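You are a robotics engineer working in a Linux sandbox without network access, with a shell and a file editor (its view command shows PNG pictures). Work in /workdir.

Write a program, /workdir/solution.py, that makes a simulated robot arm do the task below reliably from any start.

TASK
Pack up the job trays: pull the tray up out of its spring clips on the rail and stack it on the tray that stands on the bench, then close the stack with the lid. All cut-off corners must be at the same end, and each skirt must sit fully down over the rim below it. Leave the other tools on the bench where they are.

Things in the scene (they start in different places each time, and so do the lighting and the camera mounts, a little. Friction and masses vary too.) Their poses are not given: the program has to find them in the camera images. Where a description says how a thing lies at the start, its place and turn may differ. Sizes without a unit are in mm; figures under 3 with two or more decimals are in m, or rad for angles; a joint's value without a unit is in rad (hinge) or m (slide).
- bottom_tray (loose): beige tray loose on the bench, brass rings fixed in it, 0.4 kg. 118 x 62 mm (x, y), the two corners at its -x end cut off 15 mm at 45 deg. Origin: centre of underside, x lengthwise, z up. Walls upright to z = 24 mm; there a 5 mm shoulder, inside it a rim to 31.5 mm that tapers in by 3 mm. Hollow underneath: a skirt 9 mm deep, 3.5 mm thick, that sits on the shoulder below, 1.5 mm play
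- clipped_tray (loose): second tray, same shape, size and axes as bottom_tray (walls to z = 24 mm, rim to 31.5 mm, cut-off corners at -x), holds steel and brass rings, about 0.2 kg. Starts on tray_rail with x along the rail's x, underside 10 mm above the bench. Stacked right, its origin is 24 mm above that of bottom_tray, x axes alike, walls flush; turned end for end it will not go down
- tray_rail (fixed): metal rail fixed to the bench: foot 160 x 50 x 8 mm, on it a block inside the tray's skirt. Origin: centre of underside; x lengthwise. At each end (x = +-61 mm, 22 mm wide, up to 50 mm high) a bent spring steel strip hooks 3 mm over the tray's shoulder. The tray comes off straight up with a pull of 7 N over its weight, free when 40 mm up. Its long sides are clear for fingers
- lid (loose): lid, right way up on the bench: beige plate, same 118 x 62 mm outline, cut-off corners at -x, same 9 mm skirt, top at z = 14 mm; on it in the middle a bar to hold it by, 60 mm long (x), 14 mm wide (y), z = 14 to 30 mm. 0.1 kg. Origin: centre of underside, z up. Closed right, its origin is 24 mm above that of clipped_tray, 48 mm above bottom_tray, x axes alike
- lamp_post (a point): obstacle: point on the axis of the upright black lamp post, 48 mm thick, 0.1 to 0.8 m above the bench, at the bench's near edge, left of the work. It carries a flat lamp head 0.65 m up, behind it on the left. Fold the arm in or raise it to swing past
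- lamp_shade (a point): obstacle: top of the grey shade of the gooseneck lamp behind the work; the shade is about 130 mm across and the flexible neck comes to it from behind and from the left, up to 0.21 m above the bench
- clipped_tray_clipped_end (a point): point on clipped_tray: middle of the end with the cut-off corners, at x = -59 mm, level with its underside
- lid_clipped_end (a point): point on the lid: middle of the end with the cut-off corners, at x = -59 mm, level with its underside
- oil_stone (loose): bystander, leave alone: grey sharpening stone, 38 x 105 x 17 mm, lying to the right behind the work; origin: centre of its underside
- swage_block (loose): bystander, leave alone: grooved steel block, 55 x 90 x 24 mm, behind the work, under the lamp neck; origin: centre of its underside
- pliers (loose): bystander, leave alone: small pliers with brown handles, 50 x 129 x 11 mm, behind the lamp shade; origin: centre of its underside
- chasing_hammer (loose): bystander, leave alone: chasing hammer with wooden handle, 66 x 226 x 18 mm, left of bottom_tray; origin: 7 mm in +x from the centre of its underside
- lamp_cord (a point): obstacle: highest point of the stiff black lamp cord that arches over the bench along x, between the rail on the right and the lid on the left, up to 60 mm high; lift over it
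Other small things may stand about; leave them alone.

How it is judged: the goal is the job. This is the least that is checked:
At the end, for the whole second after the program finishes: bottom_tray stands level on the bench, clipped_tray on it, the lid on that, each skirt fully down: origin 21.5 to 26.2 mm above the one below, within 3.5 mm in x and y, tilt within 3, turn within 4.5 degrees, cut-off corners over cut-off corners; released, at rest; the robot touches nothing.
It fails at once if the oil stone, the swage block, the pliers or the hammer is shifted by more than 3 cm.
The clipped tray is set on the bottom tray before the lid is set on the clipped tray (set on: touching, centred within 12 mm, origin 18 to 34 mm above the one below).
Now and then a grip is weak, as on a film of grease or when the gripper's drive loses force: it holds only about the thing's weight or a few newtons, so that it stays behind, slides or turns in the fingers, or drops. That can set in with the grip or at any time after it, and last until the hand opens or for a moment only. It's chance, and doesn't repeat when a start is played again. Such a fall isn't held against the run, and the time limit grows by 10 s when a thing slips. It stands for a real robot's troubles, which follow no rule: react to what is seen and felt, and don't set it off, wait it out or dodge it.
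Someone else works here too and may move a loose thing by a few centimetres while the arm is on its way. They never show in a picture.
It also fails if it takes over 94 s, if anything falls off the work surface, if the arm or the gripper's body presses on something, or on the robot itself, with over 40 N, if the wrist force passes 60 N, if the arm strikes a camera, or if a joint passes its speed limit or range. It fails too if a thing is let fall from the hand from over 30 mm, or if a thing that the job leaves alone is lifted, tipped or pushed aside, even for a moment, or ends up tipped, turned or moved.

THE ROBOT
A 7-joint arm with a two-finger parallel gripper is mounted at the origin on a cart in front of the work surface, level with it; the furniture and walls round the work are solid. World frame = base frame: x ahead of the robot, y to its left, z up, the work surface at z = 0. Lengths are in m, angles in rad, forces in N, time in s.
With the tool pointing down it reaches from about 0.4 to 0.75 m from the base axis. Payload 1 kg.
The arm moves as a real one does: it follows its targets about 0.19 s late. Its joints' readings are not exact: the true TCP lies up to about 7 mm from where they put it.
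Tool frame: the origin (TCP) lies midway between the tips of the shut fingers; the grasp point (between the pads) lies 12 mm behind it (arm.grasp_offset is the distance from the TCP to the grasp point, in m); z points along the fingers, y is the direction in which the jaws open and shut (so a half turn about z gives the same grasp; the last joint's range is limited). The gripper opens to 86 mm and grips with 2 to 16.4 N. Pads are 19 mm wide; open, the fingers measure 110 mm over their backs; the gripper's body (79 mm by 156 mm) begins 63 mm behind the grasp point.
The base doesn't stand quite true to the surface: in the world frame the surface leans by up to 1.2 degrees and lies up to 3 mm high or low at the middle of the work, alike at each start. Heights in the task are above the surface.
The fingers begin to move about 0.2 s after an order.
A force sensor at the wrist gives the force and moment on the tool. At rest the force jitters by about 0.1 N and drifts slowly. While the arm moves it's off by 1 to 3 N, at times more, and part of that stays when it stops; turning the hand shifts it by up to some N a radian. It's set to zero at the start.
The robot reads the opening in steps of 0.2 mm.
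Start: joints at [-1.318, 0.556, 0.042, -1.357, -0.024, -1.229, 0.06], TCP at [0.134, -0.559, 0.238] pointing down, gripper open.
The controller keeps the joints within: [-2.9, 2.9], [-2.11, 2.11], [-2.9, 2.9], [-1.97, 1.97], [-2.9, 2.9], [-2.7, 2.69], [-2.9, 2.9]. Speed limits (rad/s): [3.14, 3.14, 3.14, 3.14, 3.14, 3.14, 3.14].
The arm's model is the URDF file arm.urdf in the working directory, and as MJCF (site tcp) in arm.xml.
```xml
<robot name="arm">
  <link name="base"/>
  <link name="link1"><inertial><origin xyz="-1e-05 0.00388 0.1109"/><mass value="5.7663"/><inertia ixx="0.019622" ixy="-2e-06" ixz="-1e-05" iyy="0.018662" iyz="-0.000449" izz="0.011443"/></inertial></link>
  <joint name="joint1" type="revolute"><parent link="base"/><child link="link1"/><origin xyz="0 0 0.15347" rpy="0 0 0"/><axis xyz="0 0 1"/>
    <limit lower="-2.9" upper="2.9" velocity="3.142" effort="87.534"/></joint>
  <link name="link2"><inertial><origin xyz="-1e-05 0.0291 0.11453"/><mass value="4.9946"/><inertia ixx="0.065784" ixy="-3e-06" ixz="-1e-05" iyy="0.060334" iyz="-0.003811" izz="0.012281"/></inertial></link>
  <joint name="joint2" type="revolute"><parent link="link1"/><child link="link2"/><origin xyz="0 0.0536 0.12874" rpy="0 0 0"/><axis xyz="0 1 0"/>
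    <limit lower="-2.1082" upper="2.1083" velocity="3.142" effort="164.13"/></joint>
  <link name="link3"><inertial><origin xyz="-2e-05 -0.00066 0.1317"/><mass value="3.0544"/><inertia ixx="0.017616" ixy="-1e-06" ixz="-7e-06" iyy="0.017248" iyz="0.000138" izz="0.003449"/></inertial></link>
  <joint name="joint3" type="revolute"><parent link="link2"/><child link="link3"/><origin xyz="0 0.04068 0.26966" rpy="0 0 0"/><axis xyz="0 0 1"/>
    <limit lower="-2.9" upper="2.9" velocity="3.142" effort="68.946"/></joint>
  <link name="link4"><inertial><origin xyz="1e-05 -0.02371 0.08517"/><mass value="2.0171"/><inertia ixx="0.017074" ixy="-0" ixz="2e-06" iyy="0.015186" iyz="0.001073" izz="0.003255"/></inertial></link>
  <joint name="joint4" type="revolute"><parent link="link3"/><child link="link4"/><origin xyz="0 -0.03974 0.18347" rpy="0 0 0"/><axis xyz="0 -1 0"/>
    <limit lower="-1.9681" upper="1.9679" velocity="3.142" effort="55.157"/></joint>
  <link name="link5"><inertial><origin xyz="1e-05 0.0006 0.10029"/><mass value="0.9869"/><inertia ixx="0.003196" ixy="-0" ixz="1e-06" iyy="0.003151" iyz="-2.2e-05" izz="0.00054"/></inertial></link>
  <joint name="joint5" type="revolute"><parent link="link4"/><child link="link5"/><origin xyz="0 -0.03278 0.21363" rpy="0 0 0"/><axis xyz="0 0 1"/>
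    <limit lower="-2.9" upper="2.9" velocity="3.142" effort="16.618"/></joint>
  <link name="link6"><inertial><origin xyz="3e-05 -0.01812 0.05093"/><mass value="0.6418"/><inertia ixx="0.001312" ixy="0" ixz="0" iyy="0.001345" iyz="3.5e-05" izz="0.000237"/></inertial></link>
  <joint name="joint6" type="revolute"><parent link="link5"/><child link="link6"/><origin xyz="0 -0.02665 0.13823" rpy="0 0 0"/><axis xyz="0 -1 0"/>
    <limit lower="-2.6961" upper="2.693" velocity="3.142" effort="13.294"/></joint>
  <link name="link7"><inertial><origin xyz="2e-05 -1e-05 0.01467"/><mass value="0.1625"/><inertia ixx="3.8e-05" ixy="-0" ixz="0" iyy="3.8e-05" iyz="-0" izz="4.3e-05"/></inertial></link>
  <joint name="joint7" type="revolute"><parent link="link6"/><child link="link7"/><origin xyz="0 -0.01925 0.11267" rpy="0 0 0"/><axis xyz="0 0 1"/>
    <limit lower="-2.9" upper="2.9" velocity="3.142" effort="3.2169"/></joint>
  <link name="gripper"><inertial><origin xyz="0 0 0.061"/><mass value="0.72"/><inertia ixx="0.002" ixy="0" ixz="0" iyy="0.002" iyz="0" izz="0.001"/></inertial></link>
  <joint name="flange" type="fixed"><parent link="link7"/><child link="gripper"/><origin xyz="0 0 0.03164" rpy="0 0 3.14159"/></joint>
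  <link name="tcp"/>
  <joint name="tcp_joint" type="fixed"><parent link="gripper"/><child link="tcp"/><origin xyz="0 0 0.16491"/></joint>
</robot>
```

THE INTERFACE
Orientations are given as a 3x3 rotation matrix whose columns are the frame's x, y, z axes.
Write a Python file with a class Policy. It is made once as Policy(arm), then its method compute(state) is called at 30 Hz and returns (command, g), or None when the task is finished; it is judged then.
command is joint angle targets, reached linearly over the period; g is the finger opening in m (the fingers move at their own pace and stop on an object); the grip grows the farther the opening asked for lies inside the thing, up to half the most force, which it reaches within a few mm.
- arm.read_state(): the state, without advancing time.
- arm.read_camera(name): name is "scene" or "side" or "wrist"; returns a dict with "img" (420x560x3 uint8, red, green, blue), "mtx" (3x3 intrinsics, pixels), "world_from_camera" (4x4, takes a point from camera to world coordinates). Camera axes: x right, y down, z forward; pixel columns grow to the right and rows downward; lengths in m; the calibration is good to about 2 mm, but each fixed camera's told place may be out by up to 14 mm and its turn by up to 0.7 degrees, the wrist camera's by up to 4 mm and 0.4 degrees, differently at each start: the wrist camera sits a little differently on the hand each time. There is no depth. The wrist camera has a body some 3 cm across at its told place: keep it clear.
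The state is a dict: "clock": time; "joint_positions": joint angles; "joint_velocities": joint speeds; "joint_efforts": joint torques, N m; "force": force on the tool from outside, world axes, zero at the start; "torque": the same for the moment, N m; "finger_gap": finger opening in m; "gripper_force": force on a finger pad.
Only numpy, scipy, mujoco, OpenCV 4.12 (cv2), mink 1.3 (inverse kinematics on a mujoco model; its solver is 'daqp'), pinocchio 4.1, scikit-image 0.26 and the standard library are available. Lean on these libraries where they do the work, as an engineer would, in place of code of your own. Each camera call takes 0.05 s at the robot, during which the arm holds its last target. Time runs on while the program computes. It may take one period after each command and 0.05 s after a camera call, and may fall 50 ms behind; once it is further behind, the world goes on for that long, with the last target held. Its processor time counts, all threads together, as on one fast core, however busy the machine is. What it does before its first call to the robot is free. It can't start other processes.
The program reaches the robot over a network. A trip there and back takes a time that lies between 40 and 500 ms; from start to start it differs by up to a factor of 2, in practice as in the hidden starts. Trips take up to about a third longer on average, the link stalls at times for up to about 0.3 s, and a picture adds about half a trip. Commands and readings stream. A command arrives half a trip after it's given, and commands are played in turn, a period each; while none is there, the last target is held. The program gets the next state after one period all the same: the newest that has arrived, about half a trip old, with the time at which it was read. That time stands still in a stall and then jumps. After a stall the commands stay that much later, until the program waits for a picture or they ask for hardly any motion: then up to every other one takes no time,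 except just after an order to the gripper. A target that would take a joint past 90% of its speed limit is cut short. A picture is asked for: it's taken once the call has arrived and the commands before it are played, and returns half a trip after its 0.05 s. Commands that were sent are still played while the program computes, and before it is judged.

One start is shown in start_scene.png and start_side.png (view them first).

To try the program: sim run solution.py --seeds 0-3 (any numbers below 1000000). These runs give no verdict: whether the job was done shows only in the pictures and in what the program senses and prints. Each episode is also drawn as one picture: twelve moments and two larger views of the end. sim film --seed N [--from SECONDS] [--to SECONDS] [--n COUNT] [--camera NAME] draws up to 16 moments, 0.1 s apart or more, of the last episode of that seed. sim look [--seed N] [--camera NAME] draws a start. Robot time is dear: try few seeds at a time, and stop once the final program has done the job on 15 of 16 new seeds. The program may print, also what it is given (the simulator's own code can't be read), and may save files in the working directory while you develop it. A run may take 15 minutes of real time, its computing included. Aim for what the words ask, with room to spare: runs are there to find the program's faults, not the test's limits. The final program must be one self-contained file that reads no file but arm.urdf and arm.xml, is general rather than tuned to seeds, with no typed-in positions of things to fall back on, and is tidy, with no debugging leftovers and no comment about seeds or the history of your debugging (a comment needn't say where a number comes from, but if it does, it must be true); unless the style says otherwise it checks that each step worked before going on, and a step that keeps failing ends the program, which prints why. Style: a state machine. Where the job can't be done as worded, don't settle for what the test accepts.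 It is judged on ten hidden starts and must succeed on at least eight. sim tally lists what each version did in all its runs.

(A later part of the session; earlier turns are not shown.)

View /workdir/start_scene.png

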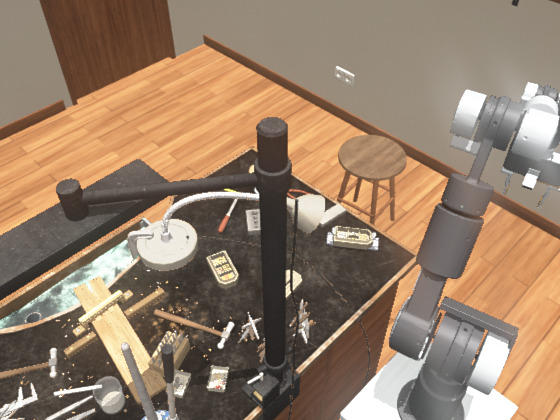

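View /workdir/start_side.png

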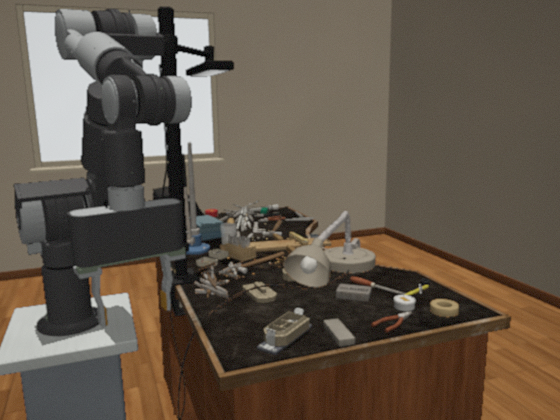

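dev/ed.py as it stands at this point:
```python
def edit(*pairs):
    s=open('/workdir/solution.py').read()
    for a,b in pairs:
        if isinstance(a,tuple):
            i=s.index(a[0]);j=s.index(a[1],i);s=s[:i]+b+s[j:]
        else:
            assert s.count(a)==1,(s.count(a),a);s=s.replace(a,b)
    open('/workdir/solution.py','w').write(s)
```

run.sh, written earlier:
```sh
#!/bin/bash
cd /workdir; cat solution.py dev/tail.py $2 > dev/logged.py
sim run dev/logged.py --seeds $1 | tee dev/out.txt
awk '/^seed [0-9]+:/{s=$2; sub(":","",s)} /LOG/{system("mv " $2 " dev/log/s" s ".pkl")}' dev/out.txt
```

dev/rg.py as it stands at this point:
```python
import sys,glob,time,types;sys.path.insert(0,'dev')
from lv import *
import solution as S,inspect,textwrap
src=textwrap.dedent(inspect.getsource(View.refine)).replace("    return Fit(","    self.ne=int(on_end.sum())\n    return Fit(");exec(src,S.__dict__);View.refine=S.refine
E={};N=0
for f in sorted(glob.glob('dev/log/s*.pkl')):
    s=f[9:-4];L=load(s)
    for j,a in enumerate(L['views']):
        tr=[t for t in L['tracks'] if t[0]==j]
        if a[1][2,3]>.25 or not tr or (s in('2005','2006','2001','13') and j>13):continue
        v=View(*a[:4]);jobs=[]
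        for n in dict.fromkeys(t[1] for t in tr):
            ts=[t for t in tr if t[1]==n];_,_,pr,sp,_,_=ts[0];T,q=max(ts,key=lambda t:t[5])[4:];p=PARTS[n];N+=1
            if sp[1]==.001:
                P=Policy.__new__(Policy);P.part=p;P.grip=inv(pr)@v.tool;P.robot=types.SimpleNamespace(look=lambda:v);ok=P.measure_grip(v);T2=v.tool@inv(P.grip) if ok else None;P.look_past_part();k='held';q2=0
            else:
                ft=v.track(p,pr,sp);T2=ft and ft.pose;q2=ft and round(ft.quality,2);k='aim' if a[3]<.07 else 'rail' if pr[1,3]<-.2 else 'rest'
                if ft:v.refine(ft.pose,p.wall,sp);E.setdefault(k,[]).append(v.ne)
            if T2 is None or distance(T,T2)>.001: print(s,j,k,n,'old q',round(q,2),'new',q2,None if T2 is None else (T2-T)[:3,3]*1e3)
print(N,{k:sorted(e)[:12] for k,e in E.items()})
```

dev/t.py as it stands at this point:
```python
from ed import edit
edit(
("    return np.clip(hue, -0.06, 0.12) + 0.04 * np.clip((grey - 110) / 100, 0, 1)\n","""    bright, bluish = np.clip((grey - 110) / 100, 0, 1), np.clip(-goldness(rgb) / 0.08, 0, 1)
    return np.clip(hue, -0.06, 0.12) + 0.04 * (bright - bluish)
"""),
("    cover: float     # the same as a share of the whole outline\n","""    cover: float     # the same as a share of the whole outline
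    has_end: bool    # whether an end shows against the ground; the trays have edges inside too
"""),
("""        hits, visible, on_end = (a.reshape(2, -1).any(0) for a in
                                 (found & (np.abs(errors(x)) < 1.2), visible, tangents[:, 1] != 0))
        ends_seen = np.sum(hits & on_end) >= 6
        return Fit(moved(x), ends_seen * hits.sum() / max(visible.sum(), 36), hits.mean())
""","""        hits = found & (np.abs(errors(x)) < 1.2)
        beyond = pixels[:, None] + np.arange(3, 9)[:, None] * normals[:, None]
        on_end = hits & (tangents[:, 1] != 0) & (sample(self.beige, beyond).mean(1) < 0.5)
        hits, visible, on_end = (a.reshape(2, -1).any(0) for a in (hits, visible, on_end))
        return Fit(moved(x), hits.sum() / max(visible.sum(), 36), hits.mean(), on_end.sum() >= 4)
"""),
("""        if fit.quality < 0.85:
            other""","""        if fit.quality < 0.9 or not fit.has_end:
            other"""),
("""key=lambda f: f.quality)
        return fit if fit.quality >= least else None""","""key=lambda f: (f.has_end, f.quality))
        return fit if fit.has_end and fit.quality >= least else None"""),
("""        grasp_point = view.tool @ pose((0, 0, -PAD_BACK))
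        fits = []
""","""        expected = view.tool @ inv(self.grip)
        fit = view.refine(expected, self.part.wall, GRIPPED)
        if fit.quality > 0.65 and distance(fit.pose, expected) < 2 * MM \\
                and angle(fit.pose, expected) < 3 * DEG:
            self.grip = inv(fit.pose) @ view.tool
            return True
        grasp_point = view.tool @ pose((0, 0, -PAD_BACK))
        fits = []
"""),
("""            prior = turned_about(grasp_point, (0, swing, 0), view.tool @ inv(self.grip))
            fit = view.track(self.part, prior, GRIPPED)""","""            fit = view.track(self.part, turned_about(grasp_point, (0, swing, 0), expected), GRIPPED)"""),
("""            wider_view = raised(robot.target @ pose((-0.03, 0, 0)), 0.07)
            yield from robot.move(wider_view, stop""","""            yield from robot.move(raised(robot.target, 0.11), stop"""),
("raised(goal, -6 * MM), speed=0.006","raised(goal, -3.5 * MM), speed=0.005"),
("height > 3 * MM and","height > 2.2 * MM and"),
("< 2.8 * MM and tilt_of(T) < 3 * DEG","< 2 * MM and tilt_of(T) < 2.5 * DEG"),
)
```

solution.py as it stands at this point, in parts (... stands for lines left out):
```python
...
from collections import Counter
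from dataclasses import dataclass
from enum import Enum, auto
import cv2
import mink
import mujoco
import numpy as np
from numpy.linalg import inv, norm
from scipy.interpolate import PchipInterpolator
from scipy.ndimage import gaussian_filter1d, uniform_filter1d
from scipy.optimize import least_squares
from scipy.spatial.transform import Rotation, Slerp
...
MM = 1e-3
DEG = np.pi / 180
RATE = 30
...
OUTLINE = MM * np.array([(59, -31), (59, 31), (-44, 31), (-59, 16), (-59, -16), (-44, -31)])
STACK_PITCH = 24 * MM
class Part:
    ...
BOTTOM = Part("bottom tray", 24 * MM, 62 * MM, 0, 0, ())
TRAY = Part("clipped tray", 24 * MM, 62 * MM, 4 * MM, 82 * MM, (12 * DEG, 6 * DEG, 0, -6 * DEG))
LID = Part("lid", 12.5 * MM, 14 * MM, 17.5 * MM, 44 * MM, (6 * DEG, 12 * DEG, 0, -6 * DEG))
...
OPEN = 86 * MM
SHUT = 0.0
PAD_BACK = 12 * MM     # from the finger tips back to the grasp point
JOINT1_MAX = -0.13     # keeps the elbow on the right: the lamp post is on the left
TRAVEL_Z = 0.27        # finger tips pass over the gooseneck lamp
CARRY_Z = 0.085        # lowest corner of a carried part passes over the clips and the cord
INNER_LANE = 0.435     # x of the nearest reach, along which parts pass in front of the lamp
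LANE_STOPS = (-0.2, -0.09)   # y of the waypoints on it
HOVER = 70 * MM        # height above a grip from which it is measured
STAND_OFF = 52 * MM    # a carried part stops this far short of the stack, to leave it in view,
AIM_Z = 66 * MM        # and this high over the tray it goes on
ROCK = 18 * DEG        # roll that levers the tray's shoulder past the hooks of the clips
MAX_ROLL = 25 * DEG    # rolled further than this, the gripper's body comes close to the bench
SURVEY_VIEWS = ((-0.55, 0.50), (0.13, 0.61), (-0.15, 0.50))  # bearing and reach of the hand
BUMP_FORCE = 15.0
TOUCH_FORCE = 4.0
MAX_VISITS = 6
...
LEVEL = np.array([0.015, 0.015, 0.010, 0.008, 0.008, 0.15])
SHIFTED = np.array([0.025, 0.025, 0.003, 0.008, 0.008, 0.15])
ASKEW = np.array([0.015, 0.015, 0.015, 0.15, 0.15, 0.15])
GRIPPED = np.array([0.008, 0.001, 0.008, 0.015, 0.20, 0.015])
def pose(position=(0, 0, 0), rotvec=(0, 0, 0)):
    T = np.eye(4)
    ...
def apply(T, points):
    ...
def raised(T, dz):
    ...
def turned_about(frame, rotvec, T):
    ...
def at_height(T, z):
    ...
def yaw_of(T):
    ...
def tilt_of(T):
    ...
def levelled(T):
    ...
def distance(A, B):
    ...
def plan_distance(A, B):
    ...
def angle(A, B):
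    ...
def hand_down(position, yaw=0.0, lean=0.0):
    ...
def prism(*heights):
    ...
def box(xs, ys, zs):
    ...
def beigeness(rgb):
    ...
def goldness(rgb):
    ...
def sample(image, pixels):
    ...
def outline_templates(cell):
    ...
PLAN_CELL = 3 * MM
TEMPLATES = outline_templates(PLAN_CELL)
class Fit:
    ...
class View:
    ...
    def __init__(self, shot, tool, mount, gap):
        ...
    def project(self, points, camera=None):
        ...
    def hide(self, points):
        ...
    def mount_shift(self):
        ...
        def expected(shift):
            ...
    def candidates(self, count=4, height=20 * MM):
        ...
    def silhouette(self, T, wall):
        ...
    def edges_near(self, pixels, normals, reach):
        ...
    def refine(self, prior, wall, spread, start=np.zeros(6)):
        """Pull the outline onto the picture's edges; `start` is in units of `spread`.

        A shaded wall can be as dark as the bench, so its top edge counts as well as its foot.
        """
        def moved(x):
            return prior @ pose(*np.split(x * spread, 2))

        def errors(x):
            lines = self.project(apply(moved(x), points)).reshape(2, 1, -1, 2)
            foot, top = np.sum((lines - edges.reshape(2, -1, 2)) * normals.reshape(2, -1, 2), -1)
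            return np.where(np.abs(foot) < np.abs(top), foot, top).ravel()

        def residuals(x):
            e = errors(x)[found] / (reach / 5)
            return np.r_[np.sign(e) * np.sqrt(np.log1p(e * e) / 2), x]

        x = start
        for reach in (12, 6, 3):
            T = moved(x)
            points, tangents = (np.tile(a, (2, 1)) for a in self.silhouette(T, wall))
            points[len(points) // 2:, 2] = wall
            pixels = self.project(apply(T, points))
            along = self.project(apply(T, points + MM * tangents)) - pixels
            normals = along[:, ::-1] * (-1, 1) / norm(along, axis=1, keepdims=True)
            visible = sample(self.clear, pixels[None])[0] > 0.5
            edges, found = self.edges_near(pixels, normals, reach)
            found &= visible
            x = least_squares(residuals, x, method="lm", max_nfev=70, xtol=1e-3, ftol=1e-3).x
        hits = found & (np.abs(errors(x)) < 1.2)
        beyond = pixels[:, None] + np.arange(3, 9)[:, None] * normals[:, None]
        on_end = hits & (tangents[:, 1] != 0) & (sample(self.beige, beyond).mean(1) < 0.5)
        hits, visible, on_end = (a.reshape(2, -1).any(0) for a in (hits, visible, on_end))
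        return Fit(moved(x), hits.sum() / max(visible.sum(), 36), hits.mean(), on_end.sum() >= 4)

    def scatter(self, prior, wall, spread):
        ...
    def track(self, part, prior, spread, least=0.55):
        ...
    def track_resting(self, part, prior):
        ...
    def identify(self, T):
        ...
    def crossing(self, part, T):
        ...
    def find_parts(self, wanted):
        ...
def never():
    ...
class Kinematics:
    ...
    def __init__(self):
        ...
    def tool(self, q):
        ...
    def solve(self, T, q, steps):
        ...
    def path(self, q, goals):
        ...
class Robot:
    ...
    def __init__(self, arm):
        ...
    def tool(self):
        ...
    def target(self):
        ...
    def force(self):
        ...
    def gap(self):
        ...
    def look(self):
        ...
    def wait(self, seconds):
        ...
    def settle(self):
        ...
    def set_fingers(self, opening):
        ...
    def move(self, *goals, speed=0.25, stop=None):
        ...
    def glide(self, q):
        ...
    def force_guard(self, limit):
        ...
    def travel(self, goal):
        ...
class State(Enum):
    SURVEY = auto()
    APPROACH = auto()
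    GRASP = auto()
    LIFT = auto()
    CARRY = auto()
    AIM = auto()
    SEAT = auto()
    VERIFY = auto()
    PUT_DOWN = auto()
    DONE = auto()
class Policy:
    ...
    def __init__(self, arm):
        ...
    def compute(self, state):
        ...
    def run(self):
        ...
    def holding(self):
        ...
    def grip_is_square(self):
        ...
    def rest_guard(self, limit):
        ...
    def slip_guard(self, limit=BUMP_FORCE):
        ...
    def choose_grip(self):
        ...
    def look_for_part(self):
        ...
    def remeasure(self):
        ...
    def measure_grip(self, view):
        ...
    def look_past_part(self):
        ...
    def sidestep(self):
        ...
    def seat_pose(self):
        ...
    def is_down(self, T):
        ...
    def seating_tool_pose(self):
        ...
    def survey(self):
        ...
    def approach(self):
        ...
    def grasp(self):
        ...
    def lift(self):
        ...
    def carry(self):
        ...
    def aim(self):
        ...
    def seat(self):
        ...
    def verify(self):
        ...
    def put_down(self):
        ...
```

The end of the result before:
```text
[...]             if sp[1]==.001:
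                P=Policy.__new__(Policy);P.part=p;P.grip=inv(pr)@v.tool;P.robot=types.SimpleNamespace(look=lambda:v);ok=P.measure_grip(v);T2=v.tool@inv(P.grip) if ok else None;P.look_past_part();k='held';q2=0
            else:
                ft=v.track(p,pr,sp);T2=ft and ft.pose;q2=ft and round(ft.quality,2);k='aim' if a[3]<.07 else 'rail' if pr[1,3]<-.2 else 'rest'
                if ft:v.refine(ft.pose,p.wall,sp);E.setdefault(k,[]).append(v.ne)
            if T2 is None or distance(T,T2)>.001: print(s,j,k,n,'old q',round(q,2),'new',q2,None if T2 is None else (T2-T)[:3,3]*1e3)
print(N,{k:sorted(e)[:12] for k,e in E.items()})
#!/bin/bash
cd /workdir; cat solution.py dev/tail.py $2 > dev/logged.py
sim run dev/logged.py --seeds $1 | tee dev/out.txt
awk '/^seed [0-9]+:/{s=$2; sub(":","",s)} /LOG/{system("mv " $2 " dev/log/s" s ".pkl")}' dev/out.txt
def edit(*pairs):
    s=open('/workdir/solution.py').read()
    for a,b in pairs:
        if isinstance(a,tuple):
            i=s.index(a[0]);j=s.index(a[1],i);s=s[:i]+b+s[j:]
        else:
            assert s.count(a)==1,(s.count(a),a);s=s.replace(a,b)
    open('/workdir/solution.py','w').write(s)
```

```bash
cd /workdir && sed -n 340,675p solution.py; cat dev/lv.py
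```

```text
            x = rng.multivariate_normal(mean, covariance, 800)
            turns = Rotation.from_rotvec(x[:, 3:] * spread[3:]).as_matrix().transpose(0, 2, 1)
            shifts = x[:, None, :3] * spread[:3]
            inner, outer = (self.project(apply(prior, (points + d * outward) @ turns + shifts))
                            for d in (-band, band))
            contrast = sample(self.beige, inner) - sample(self.beige, outer)
            seen = sample(self.clear, inner) * sample(self.clear, outer)
            score = np.mean(contrast * seen + 0.4 * (1 - seen), axis=1)
            elite = x[np.argsort(score - 0.002 * np.sum(x * x, axis=1))[-40:]]
            mean, covariance = elite.mean(0), 1.5 * np.cov(elite.T)
        return mean

    def track(self, part, prior, spread, least=0.55):
        """The fit of a part that is expected near `prior`, or None."""
        fit = self.refine(prior, part.wall, spread)
        if fit.quality < 0.9 or not fit.has_end:
            other = self.refine(prior, part.wall, spread, self.scatter(prior, part.wall, spread))
            fit = max(fit, other, key=lambda f: (f.has_end, f.quality))
        return fit if fit.has_end and fit.quality >= least else None

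    def track_resting(self, part, prior):
        """Like track(), for a part out of the hand: level, unless a tilt fits clearly better."""
        fit = self.track(part, levelled(prior), LEVEL)
        if fit is None or fit.quality < 0.85 or tilt_of(prior) > 3 * DEG:
            askew = self.track(part, prior, ASKEW)
            if askew and (fit is None or askew.quality > fit.quality + 0.05):
                fit = askew
        if fit and -0.014 < fit.pose[2, 3] < 0.08 and self.identify(fit.pose) is part:
            return fit
        return None

    def identify(self, T):
        """Brass at both ends: bottom tray; at one: clipped tray; at neither: lid."""
        shares = []
        for xs in (range(20, 48), range(-46, -20)):
            pixels = self.project(apply(T, MM * box(xs, range(-16, 17, 2), (15,))))[None]
            if sample(self.beige, pixels).mean() < 0.4:
                return None
            brass = goldness(sample(self.rgb, pixels)) > 0.33
            shares.append(np.mean(brass & (sample(self.past_fingers, pixels) > 0.5)))
        if min(shares) > 0.7:
            return None
        return (LID, TRAY, BOTTOM)[sum(int(share > 0.07) for share in shares)]

    def crossing(self, part, T):
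        """The point on a part's flat top where something thin and dark hides it, or None."""
        top = apply(T, box(MM * np.arange(-54, 55), MM * np.arange(-15, 16, 3), (part.wall,)))
        rgb, beige, clear = (sample(image, self.project(top)[None])[0]
                             for image in (self.rgb, self.beige, self.clear))
        hidden = (beige < 0.7) & (rgb.mean(-1) < 130) & (clear > 0.5)
        return top[hidden].mean(0) if 0.007 < hidden.mean() < 0.2 else None

    def find_parts(self, wanted):
        """Fits of the wanted parts, wherever they show in the picture."""
        for rough in self.candidates():
            starts = [rough @ pose((dx, 0, 0), (0, 0, turn))
                      for dx in (-0.014, 0, 0.014) for turn in (0, np.pi)]
            outline = max((self.refine(T, TRAY.wall, LEVEL) for T in starts), key=lambda f: f.cover)
            centre = at_height(outline.pose, 0) if outline.cover > 0.5 else rough
            part = self.identify(centre)
            if part in wanted:
                for turn in (0, np.pi):
                    fit = self.track_resting(part, centre @ pose(rotvec=(0, 0, turn)))
                    if fit and fit.cover > 0.52 and fit.quality > 0.65:
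                        yield part, fit


# ---------------------------------------------------------------- motion

def never():
    """The `stop` test of a move away from a contact."""
    return False


class Kinematics:
    """Where the joint limits forbid a pose, the hand keeps its place and tilts."""

    def __init__(self):
        model = mujoco.MjModel.from_xml_path("arm.xml")
        model.jnt_range[:] += (0.03, -0.03)
        model.jnt_range[0, 1] = JOINT1_MAX
        self.config = mink.Configuration(model)
        self.limits = [mink.ConfigurationLimit(model)]
        self.reach = mink.FrameTask("tcp", "site", position_cost=1.0, orientation_cost=0.04)
        self.posture = mink.PostureTask(model, cost=5e-4 * np.eye(7)[2])
        self.posture.set_target(np.zeros(7))

    def tool(self, q):
        self.config.update(np.array(q, float))
        return self.config.get_transform_frame_to_world("tcp", "site").as_matrix()

    def solve(self, T, q, steps):
        self.config.update(q)
        self.reach.set_target(mink.SE3.from_matrix(T))
        for _ in range(steps):
            dq = mink.solve_ik(self.config, [self.reach, self.posture], 1.0, "daqp",
                               damping=2e-7, limits=self.limits)
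            self.config.integrate_inplace(dq, min(1.0, 0.2 / max(np.abs(dq).max(), 1e-9)))
        return self.config.q

    def path(self, q, goals):
        """Joint positions along straight lines through the goals, and the distance covered.

        Turns of the hand and of the joints count as distance, so that they are given time.
        """
        path, covered, start = [q], [0.0], self.tool(q)
        for goal in goals:
            length = max(distance(start, goal), 0.15 * angle(start, goal), 1e-5)
            turn = Slerp((0, 1), Rotation.from_matrix([start[:3, :3], goal[:3, :3]]))
            count = int(length / 0.015) + 1
            for s in np.arange(1, count + 1) / count:
                T = pose((1 - s) * start[:3, 3] + s * goal[:3, 3], turn(s).as_rotvec())
                path.append(self.solve(T, path[-1], 8 if s == 1 else 3))
                swing = np.abs(path[-1] - path[-2]).max()
                covered.append(covered[-1] + max(length / count, 0.14 * swing))
            start = goal
        return np.array(path), np.array(covered)


class Robot:
    """Motion and sensing. The generators yield one (joint targets, opening) per period."""

    def __init__(self, arm):
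        self.arm = arm
        self.kinematics = Kinematics()
        self.state = arm.read_state()
        self.q = np.array(self.state["joint_positions"], float)
        self.opening = OPEN
        self.told_mount = inv(self.tool) @ arm.read_camera("wrist")["world_from_camera"]
        self.mount = self.told_mount
        self.mount_known = False

    @property
    def tool(self):
        return self.kinematics.tool(self.state["joint_positions"])

    @property
    def target(self):
        return self.kinematics.tool(self.q)

    @property
    def force(self):
        return np.array(self.state["force"])

    @property
    def gap(self):
        return self.state["finger_gap"]

    def look(self):
        shot = self.arm.read_camera("wrist")
        tool = shot["world_from_camera"] @ inv(self.told_mount)
        if not self.mount_known and self.gap > 80 * MM:
            shift = View(shot, tool, self.mount, self.gap).mount_shift()
            if shift is not None and norm(shift) < 8 * MM:
                self.mount, self.mount_known = pose(shift) @ self.mount, True
        return View(shot, tool, self.mount, self.gap)

    def wait(self, seconds):
        for _ in range(round(seconds * RATE)):
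            yield self.q, self.opening

    def settle(self):
        """Wait until the arm has caught up with its target."""
        yield from self.wait(0.35)
        for _ in range(RATE):
            behind = np.abs(self.state["joint_positions"] - self.q).max()
            if behind < 0.004 and np.abs(self.state["joint_velocities"]).max() < 0.02:
                return
            yield self.q, self.opening

    def set_fingers(self, opening):
        """Order an opening and wait until the fingers stand still."""
        self.opening = opening
        yield from self.wait(0.45)
        for _ in range(12):
            gap, clock = self.gap, self.state["clock"]
            yield from self.wait(0.15)
            if abs(self.gap - gap) < 0.3 * MM and self.state["clock"] > clock + 0.08:
                return

    def move(self, *goals, speed=0.25, stop=None):
        """Move through the goals at this mean speed. Returns False if `stop()` cut it short.

        Without a `stop`, the move is cut short by a bump.
        """
        stop = stop or self.force_guard(BUMP_FORCE)
        path, covered = self.kinematics.path(self.q, goals)
        curve = PchipInterpolator(covered / covered[-1], path)
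        duration = max(covered[-1] / speed, 2.2 * np.sqrt(covered[-1]), 0.15)
        for _ in range(2):
            t = np.linspace(0, 1, int(duration * RATE) + 2)
            commands = curve(t ** 3 * (10 - 15 * t + 6 * t * t))
            duration *= max(1, np.abs(np.diff(commands, axis=0)).max() * RATE / 2.2)
        for self.q in commands[1:]:
            yield self.q, self.opening
            if stop():
                # The target runs ahead of the arm: take it back, but never downwards.
                reached = commands[norm(commands - self.state["joint_positions"], axis=1).argmin()]
                if self.kinematics.tool(reached)[2, 3] > self.target[2, 3] - MM:
                    yield from self.glide(reached)
                return False
        return True

    def glide(self, q):
        """Go straight to nearby joint positions, at up to 1 rad/s."""
        count = int(np.abs(q - self.q).max() * RATE) + 2
        for self.q in np.linspace(self.q, q, count)[1:]:
            yield self.q, self.opening

    def force_guard(self, limit):
        """A test for whether the wrist force has changed by `limit` since now."""
        base = self.force
        return lambda: norm(self.force - base) > limit

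    def travel(self, goal):
        """Take the empty hand to `goal`, over the lamp unless it is close by, and open it."""
        start = self.target
        over = []
        if plan_distance(goal, start) > 0.07:
            over = [at_height(T, TRAVEL_Z) for T in (start, goal) if T[2, 3] < TRAVEL_Z - 0.04]
        for T in (*over, goal):
            if T is goal:
                self.opening = OPEN
            if not (yield from self.move(T, speed=0.3)):
                return False
        yield from self.settle()
        return True


# ---------------------------------------------------------------- the state machine

class State(Enum):
    SURVEY = auto()
    APPROACH = auto()
    GRASP = auto()
    LIFT = auto()
    CARRY = auto()
    AIM = auto()
    SEAT = auto()
    VERIFY = auto()
    PUT_DOWN = auto()
    DONE = auto()


class Policy:
    """Each state is a generator of commands that returns the next state and the reason."""

    def __init__(self, arm):
        self.robot = Robot(arm)
        self.part, self.base = TRAY, BOTTOM   # what is being moved, and what it goes on
        self.poses = {}                       # last seen pose of each part
        self.grip = None                      # tool pose in the frame of the part being moved
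        self.rail = None                      # where the clipped tray was first measured
        self.from_right = None                # survey picture that looks across the cord
        self.visits = Counter()
        self.commands = self.run()

    def compute(self, state):
        self.robot.state = state
        return next(self.commands, None)

    def run(self):
        handlers = {State.SURVEY: self.survey, State.APPROACH: self.approach,
                    State.GRASP: self.grasp, State.LIFT: self.lift, State.CARRY: self.carry,
                    State.AIM: self.aim, State.SEAT: self.seat, State.VERIFY: self.verify,
                    State.PUT_DOWN: self.put_down}
        state, why = State.SURVEY, "start"
        while state is not State.DONE:
            self.visits[self.part, state] += 1
            if self.visits[self.part, state] > MAX_VISITS:
                print(f"Giving up on the {self.part.name} at {state.name}: {why}")
                if self.holding():
                    yield from self.put_down()
                return
            state, why = yield from handlers[state]()
            print(f"{self.robot.state['clock']:5.1f} s  {why} -> {state.name}")

    # ---- helpers

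    def holding(self):
        return self.robot.opening == SHUT and self.robot.gap > 4 * MM

    def grip_is_square(self):
        return abs(self.robot.gap - self.part.width) < 4 * MM

    def rest_guard(self, limit):
        """A test for whether the held part has come to rest on something, or is gone."""
        base = self.robot.force[2]
        return lambda: self.robot.force[2] - base > limit or not self.holding()

    def slip_guard(self, limit=BUMP_FORCE):
        """A test for whether the held part has slipped or run into something."""
        bumped = self.robot.force_guard(limit)
        return lambda: bumped() or not self.grip_is_square()

    def choose_grip(self):
        """The first of the part's grips that the arm can reach, else the nearest miss."""
        kinematics, misses = self.robot.kinematics, []
        for lean in self.part.leans:
            grip = hand_down((0, 0, self.part.tip_z + PAD_BACK), 0, lean) @ pose((0, 0, PAD_BACK))
            goal = self.poses[self.part] @ grip
            miss = angle(goal, kinematics.tool(kinematics.solve(goal, self.robot.q, 30)))
            if miss < (3 if self.part is LID else 1) * DEG:
                return grip
            misses.append((miss, grip))
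        return min(misses, key=lambda m: m[0])[1]

    def look_for_part(self):
        """A picture without the other parts, on which a dropped one may have come to lie."""
        view = self.robot.look()
        for other, T in self.poses.items():
            if other is not self.part:
                view.hide(apply(T, prism(-T[2, 3], other.wall)))
        return view

    def remeasure(self):
        """Refit the part to be picked up. Returns how far it was from its last pose, or None."""
        expected = self.poses[self.part]
        fit = self.look_for_part().track_resting(self.part, expected)
        if fit is None:
            return None
        self.poses[self.part] = fit.pose
        return distance(fit.pose, expected)

    def measure_grip(self, view):
        """Refit the part in the hand. False if not seen."""
        expected = view.tool @ inv(self.grip)
        fit = view.refine(expected, self.part.wall, GRIPPED)
        if fit.quality > 0.65 and distance(fit.pose, expected) < 2 * MM \
                and angle(fit.pose, expected) < 3 * DEG:
            self.grip = inv(fit.pose) @ view.tool
            return True
        grasp_point = view.tool @ pose((0, 0, -PAD_BACK))
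        fits = []
        for swing in DEG * np.array([0, 25, -25, 50, -50]):
            fit = view.track(self.part, turned_about(grasp_point, (0, swing, 0), expected), GRIPPED)
import pickle,sys
sys.path.insert(0,'.')
from solution import *
np.set_printoptions(precision=2,suppress=True,linewidth=200)
PARTS={p.name:p for p in (BOTTOM,TRAY,LID)}
def load(s):
    L={'views':[],'trace':[],'tracks':[]};f=open(f'dev/log/s{s}.pkl','rb')
    while 1:
        try:d=pickle.load(f)
        except Exception:return L
        for k in L:L[k]+=d[k]
def draw(im,v,T,wall,col,k=1):
    for p in v.project(apply(T,v.silhouette(T,wall)[0])): cv2.circle(im,tuple(((p+.5)*k-.5).round().astype(int).tolist()),1,col,-1)
def grid(o,n):
    o=o+[o[0]*0]*(-len(o)%n);return np.vstack([np.hstack(o[i:i+n]) for i in range(0,len(o),n)])
if __name__=='__main__':
    L=load(sys.argv[1]);o=[];sel=[int(a) for a in sys.argv[2:]] or range(len(L['views']))
    for i in sel:
        a=L['views'][i];v=View(*a[:4]);im=a[0]['img'][:,:,::-1].copy();best={}
        for j,n,pr,sp,T,q in L['tracks']:
            if j==i and q>best.get(n,(0,-1))[1]:best[n]=(T,q)
        for n,(T,q) in best.items():
            draw(im,v,T,PARTS[n].wall,(0,255,0) if q>.55 else (0,0,255));G=inv(v.tool)@T
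            print(i,round(a[4],1),n,T[:3,3]*1e3,'n',T[:2,2]/DEG,'yaw',round(yaw_of(T)/DEG,2),'q',round(q,2),'| in tool',G[:3,3]*1e3,G[:2,2]/DEG,round(G[1,0]/DEG,2))
        cv2.putText(im,f'{i} t={a[4]:.1f}',(5,20),0,.7,(0,255,255),2);o.append(im)
    cv2.imwrite('dev/v0.png',grid(o,3 if len(o)<10 else 4))
```

```bash
cd /workdir && sed -i 's/^src=textwrap.dedent(inspect.getsource(View.refine))/import re\nsrc=re.sub(r"mean\\(1\\) < [0-9.]+","mean(1) < "+sys.argv[1],textwrap.dedent(inspect.getsource(View.refine)))/' dev/rg.py && for t in 0.5 0.7 0.85 0.95; do (OMP_NUM_THREADS=1 python3 dev/rg.py $t > dev/rg$t.txt 2>&1 &) ; done; sleep 1; while pgrep -f dev/rg.py >/dev/null; do sleep 2; [ $((++n)) -gt 100 ] && break; done; tail -n 30 dev/rg0*.txt
```

```text
==> dev/rg0.5.txt <==
18a 6 aim bottom tray old q 0.0 new None None
2001 6 held clipped tray old q 0.85 new 0 [ 7.29  2.12 -1.46]
2001 8 rest clipped tray old q 1.0 new 0.96 [0.83 0.03 1.58]
2001 11 held clipped tray old q 0.89 new 0 [ 6.92  1.97 -1.16]
2001 13 rest clipped tray old q 1.0 new 0.86 [0.96 0.35 2.04]
2005 6 aim bottom tray old q 0.35 new 1.0 [ 21.74 -21.33   2.51]
2005 7 aim bottom tray old q 0.0 new None None
2005 8 aim bottom tray old q 0.0 new 1.0 [ 21.47 -21.63   1.41]
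2005 9 aim bottom tray old q 0.0 new None None
2005 10 aim bottom tray old q 0.0 new 1.0 [ 21.79 -21.91  -1.2 ]
2005 11 aim bottom tray old q 0.0 new None None
2005 12 aim bottom tray old q 0.24 new 1.0 [ 21.69 -21.34   2.82]
2005 13 aim bottom tray old q 0.0 new None None
2006 6 aim bottom tray old q 0.88 new None None
2006 7 aim bottom tray old q 0.88 new None None
2006 9 rest clipped tray old q 0.83 new 0.79 [ 2.21 -0.51  3.58]
2006 10 rest clipped tray old q 0.79 new 0.68 [-0.01  1.   -0.15]
2006 12 aim bottom tray old q 0.87 new None None
31 10 rest lid old q 0.85 new 0.82 [ 1.13 -0.62 -0.28]
4a 9 rest lid old q 1.0 new 1.0 [0.02 0.14 1.62]
4a 10 rest lid old q 1.0 new 1.0 [0.01 0.12 1.58]
4a 11 held lid old q 1.0 new 0 [ 0.03 -0.05  1.55]
4a 12 held lid old q 1.0 new 0 [ 1.25 -0.41  2.16]
4a 13 rest lid old q 1.0 new 1.0 [0.01 0.01 1.5 ]
5a 9 rest lid old q 1.0 new 1.0 [0.  0.1 1.6]
5a 10 rest lid old q 1.0 new 1.0 [-0.    0.1   1.57]
5a 11 held lid old q 0.91 new 0 [0.01 0.05 1.62]
5a 12 held lid old q 0.98 new 0 [ 1.11 -0.19  2.06]
5a 13 rest lid old q 0.99 new 0.99 [-0.    0.03  1.5 ]
332 {'rail': [12, 12, 12, 12, 12, 12, 13, 14, 14, 15, 15, 16], 'aim': [5, 5, 5, 5, 6, 7, 8, 8, 9, 10, 10, 10], 'rest': [4, 11, 15, 16, 17, 17, 17, 18, 19, 20, 20, 21]}

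==> dev/rg0.7.txt <==
18a 6 aim bottom tray old q 0.0 new None None
2001 6 held clipped tray old q 0.85 new 0 [ 7.29  2.12 -1.46]
2001 8 rest clipped tray old q 1.0 new 0.96 [0.83 0.03 1.58]
2001 11 held clipped tray old q 0.89 new 0 [ 6.92  1.97 -1.16]
2001 13 rest clipped tray old q 1.0 new 0.86 [0.96 0.35 2.04]
2005 6 aim bottom tray old q 0.35 new 1.0 [ 21.74 -21.33   2.51]
2005 7 aim bottom tray old q 0.0 new None None
2005 8 aim bottom tray old q 0.0 new 1.0 [ 21.47 -21.63   1.41]
2005 9 aim bottom tray old q 0.0 new None None
2005 10 aim bottom tray old q 0.0 new 1.0 [ 21.79 -21.91  -1.2 ]
2005 11 aim bottom tray old q 0.0 new None None
2005 12 aim bottom tray old q 0.24 new 1.0 [ 21.69 -21.34   2.82]
2005 13 aim bottom tray old q 0.0 new None None
2006 6 aim bottom tray old q 0.88 new None None
2006 7 aim bottom tray old q 0.88 new None None
2006 9 rest clipped tray old q 0.83 new 0.79 [ 2.21 -0.51  3.58]
2006 10 rest clipped tray old q 0.79 new 0.68 [-0.01  1.   -0.15]
2006 12 aim bottom tray old q 0.87 new None None
31 10 rest lid old q 0.85 new 0.82 [ 1.13 -0.62 -0.28]
4a 9 rest lid old q 1.0 new 1.0 [0.02 0.14 1.62]
4a 10 rest lid old q 1.0 new 1.0 [0.01 0.12 1.58]
4a 11 held lid old q 1.0 new 0 [ 0.03 -0.05  1.55]
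4a 12 held lid old q 1.0 new 0 [ 1.25 -0.41  2.16]
4a 13 rest lid old q 1.0 new 1.0 [0.01 0.01 1.5 ]
5a 9 rest lid old q 1.0 new 1.0 [0.  0.1 1.6]
5a 10 rest lid old q 1.0 new 1.0 [-0.    0.1   1.57]
5a 11 held lid old q 0.91 new 0 [0.01 0.05 1.62]
5a 12 held lid old q 0.98 new 0 [ 1.11 -0.19  2.06]
5a 13 rest lid old q 0.99 new 0.99 [-0.    0.03  1.5 ]
332 {'rail': [13, 14, 14, 14, 14, 15, 15, 15, 16, 17, 17, 17], 'aim': [5, 5, 5, 5, 9, 9, 10, 12, 12, 12, 12, 14], 'rest': [17, 18, 20, 20, 21, 21, 21, 23, 23, 24, 26, 27]}

==> dev/rg0.85.txt <==
18a 6 aim bottom tray old q 0.0 new None None
2001 6 held clipped tray old q 0.85 new 0 [ 7.29  2.12 -1.46]
2001 8 rest clipped tray old q 1.0 new 0.96 [0.83 0.03 1.58]
2001 11 held clipped tray old q 0.89 new 0 [ 6.92  1.97 -1.16]
2001 13 rest clipped tray old q 1.0 new 0.86 [0.96 0.35 2.04]
2005 6 aim bottom tray old q 0.35 new 1.0 [ 21.74 -21.33   2.51]
2005 7 aim bottom tray old q 0.0 new None None
2005 8 aim bottom tray old q 0.0 new 1.0 [ 21.47 -21.63   1.41]
2005 9 aim bottom tray old q 0.0 new None None
2005 10 aim bottom tray old q 0.0 new 1.0 [ 21.79 -21.91  -1.2 ]
2005 11 aim bottom tray old q 0.0 new None None
2005 12 aim bottom tray old q 0.24 new 1.0 [ 21.69 -21.34   2.82]
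2005 13 aim bottom tray old q 0.0 new None None
2006 6 aim bottom tray old q 0.88 new None None
2006 7 aim bottom tray old q 0.88 new None None
2006 9 rest clipped tray old q 0.83 new 0.79 [ 2.21 -0.51  3.58]
2006 10 rest clipped tray old q 0.79 new 0.68 [-0.01  1.   -0.15]
2006 12 aim bottom tray old q 0.87 new None None
31 10 rest lid old q 0.85 new 0.82 [ 1.13 -0.62 -0.28]
4a 9 rest lid old q 1.0 new 1.0 [0.02 0.14 1.62]
4a 10 rest lid old q 1.0 new 1.0 [0.01 0.12 1.58]
4a 11 held lid old q 1.0 new 0 [ 0.03 -0.05  1.55]
4a 12 held lid old q 1.0 new 0 [ 1.25 -0.41  2.16]
4a 13 rest lid old q 1.0 new 1.0 [0.01 0.01 1.5 ]
5a 9 rest lid old q 1.0 new 1.0 [0.  0.1 1.6]
5a 10 rest lid old q 1.0 new 1.0 [-0.    0.1   1.57]
5a 11 held lid old q 0.91 new 0 [0.01 0.05 1.62]
5a 12 held lid old q 0.98 new 0 [ 1.11 -0.19  2.06]
5a 13 rest lid old q 0.99 new 0.99 [-0.    0.03  1.5 ]
332 {'rail': [14, 14, 16, 16, 17, 18, 18, 19, 19, 19, 19, 19], 'aim': [5, 5, 5, 5, 12, 13, 14, 14, 15, 15, 15, 15], 'rest': [13, 19, 20, 20, 21, 21, 22, 26, 26, 27, 27, 29]}

==> dev/rg0.95.txt <==
18a 6 aim bottom tray old q 0.0 new None None
2001 6 held clipped tray old q 0.85 new 0 [ 7.29  2.12 -1.46]
2001 8 rest clipped tray old q 1.0 new 0.96 [0.83 0.03 1.58]
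2001 11 held clipped tray old q 0.89 new 0 [ 6.92  1.97 -1.16]
2001 13 rest clipped tray old q 1.0 new 0.86 [0.96 0.35 2.04]
2005 6 aim bottom tray old q 0.35 new 1.0 [ 21.74 -21.33   2.51]
2005 7 aim bottom tray old q 0.0 new None None
2005 8 aim bottom tray old q 0.0 new 1.0 [ 21.47 -21.63   1.41]
2005 9 aim bottom tray old q 0.0 new None None
2005 10 aim bottom tray old q 0.0 new 1.0 [ 21.79 -21.91  -1.2 ]
2005 11 aim bottom tray old q 0.0 new None None
2005 12 aim bottom tray old q 0.24 new 1.0 [ 21.69 -21.34   2.82]
2005 13 aim bottom tray old q 0.0 new None None
2006 6 aim bottom tray old q 0.88 new None None
2006 7 aim bottom tray old q 0.88 new None None
2006 9 rest clipped tray old q 0.83 new 0.79 [ 2.21 -0.51  3.58]
2006 10 rest clipped tray old q 0.79 new 0.68 [-0.01  1.   -0.15]
2006 12 aim bottom tray old q 0.87 new None None
31 10 rest lid old q 0.85 new 0.82 [ 1.13 -0.62 -0.28]
4a 9 rest lid old q 1.0 new 1.0 [0.02 0.14 1.62]
4a 10 rest lid old q 1.0 new 1.0 [0.01 0.12 1.58]
4a 11 held lid old q 1.0 new 0 [ 0.03 -0.05  1.55]
4a 12 held lid old q 1.0 new 0 [ 1.25 -0.41  2.16]
4a 13 rest lid old q 1.0 new 1.0 [0.01 0.01 1.5 ]
5a 9 rest lid old q 1.0 new 1.0 [0.  0.1 1.6]
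5a 10 rest lid old q 1.0 new 1.0 [-0.    0.1   1.57]
5a 11 held lid old q 0.91 new 0 [0.01 0.05 1.62]
5a 12 held lid old q 0.98 new 0 [ 1.11 -0.19  2.06]
5a 13 rest lid old q 0.99 new 0.99 [-0.    0.03  1.5 ]
332 {'rail': [15, 16, 18, 19, 19, 20, 20, 21, 21, 22, 22, 22], 'aim': [5, 5, 5, 5, 12, 13, 15, 15, 15, 15, 16, 16], 'rest': [19, 20, 21, 21, 21, 22, 22, 26, 26, 27, 30, 30]}
```

```bash
cd /workdir && cat > dev/t.py <<'E'
from ed import edit
edit((".mean(1) < 0.5)",".mean(1) < 0.8)"),
("""        if fit.quality > 0.65 and distance(fit.pose, expected) < 2 * MM \\
                and angle(fit.pose, expected) < 3 * DEG:
""","""        unmoved = distance(fit.pose, expected) < 2 * MM and angle(fit.pose, expected) < 3 * DEG
        if unmoved and fit.quality > 0.65:
"""))
E
(cd dev && python3 t.py); awk 'length>100' solution.py; for s in 2001 2005 2006 14; do cp dev/log/s$s.pkl dev/log/old_s$s.pk; done; dev/run.sh 2001,2005,2006,14
```

```text
seed 2001: ran (42.02 s, 2.35 s of it while the program computed)
  peaks (forces smoothed over 0.04 s; joint_speed as a share of its limit): {'wrist_N': 8.61, 'joint_speed': 0.65}
  printed:
    LOG dev/log/1799225774.966.pkl
      4.9 s  clipped tray found -> APPROACH
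      9.2 s  clipped tray measured -> GRASP
     12.2 s  clipped tray gripped -> LIFT
     16.6 s  clipped tray lifted -> CARRY
     19.5 s  clipped tray at the stack -> AIM
     19.5 s  bottom tray measured -> SEAT
     24.2 s  clipped tray released -0.9 mm from its seat -> VERIFY
     25.3 s  clipped tray is down (+0.1 mm, 0.8 mm aside, tilt 0.1 deg) -> APPROACH
     28.7 s  lid measured -> GRASP
     31.8 s  lid gripped -> LIFT
     33.5 s  lid lifted -> CARRY
     35.2 s  lid at the stack -> AIM
     35.2 s  clipped tray measured -> SEAT
     39.6 s  lid released +0.7 mm from its seat -> VERIFY
     40.5 s  lid is down (+0.5 mm, 0.8 mm aside, tilt 0.4 deg) -> DONE
seed 2005: ran (43.32 s, 1.93 s of it while the program computed)
  peaks (forces smoothed over 0.04 s; joint_speed as a share of its limit): {'wrist_N': 8.11, 'joint_speed': 0.68}; upsets: ['bottom_tray was moved 27 mm at 17.9 s']
  printed:
    LOG dev/log/1799225774.966.pkl
      4.7 s  clipped tray found -> APPROACH
      8.7 s  clipped tray measured -> GRASP
     11.7 s  clipped tray gripped -> LIFT
     16.0 s  clipped tray lifted -> CARRY
     18.9 s  clipped tray at the stack -> AIM
     18.9 s  bottom tray is not where it was -> CARRY
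     19.9 s  clipped tray at the stack -> AIM
     19.9 s  bottom tray measured -> SEAT
     24.5 s  clipped tray released -0.2 mm from its seat -> VERIFY
     25.4 s  clipped tray is down (-0.0 mm, 1.7 mm aside, tilt 0.7 deg) -> APPROACH
     29.5 s  lid measured -> GRASP
     32.6 s  lid gripped -> LIFT
     34.2 s  lid lifted -> CARRY
     36.4 s  lid at the stack -> AIM
     36.4 s  clipped tray measured -> SEAT
     40.9 s  lid released +0.2 mm from its seat -> VERIFY
     41.8 s  lid is down (+0.3 mm, 1.5 mm aside, tilt 0.7 deg) -> DONE
seed 2006: ran (43.44 s, 1.73 s of it while the program computed)
  peaks (forces smoothed over 0.04 s; joint_speed as a share of its limit): {'wrist_N': 7.08, 'joint_speed': 0.69}; upsets: ['bottom_tray was moved 24 mm at 16.9 s']
  printed:
    LOG dev/log/1799225774.931.pkl
      4.5 s  clipped tray found -> APPROACH
      8.2 s  clipped tray measured -> GRASP
     11.1 s  clipped tray gripped -> LIFT
     15.3 s  clipped tray lifted -> CARRY
     18.2 s  clipped tray at the stack -> AIM
     19.4 s  bottom tray is not where it was -> CARRY
     20.6 s  clipped tray at the stack -> AIM
     20.6 s  bottom tray measured -> SEAT
     25.2 s  clipped tray released -0.2 mm from its seat -> VERIFY
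     26.2 s  clipped tray is down (-0.0 mm, 1.5 mm aside, tilt 0.7 deg) -> APPROACH
     30.1 s  lid measured -> GRASP
     33.0 s  lid gripped -> LIFT
     34.7 s  lid lifted -> CARRY
     36.8 s  lid at the stack -> AIM
     36.8 s  clipped tray measured -> SEAT
     41.0 s  lid released +1.8 mm from its seat -> VERIFY
     42.0 s  lid is down (+0.4 mm, 0.5 mm aside, tilt 0.8 deg) -> DONE
seed 14: ran (42.09 s, 2.44 s of it while the program computed)
  peaks (forces smoothed over 0.04 s; joint_speed as a share of its limit): {'wrist_N': 8.47, 'joint_speed': 0.67}
  printed:
    LOG dev/log/1799225779.537.pkl
      5.0 s  clipped tray found -> APPROACH
      9.3 s  clipped tray measured -> GRASP
     12.2 s  clipped tray gripped -> LIFT
     16.7 s  clipped tray lifted -> CARRY
     19.5 s  clipped tray at the stack -> AIM
     19.5 s  bottom tray measured -> SEAT
     24.2 s  clipped tray released -1.2 mm from its seat -> VERIFY
     25.3 s  clipped tray is down (-0.2 mm, 0.9 mm aside, tilt 0.3 deg) -> APPROACH
     28.9 s  lid measured -> GRASP
     31.8 s  lid gripped -> LIFT
     33.5 s  lid lifted -> CARRY
     35.3 s  lid at the stack -> AIM
     35.3 s  clipped tray measured -> SEAT
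     39.7 s  lid released +0.8 mm from its seat -> VERIFY
     40.6 s  lid is down (+0.4 mm, 0.9 mm aside, tilt 0.8 deg) -> DONE
seed 14 drawn, picture: /workdir/pics/film_75_14.png
seed 2001 drawn, picture: /workdir/pics/film_75_2001.png
seed 2005 drawn, picture: /workdir/pics/film_75_2005.png
seed 2006 drawn, picture: /workdir/pics/film_75_2006.png
4 run
mv: cannot stat 'dev/log/1799225774.966.pkl': No such file or directory
```

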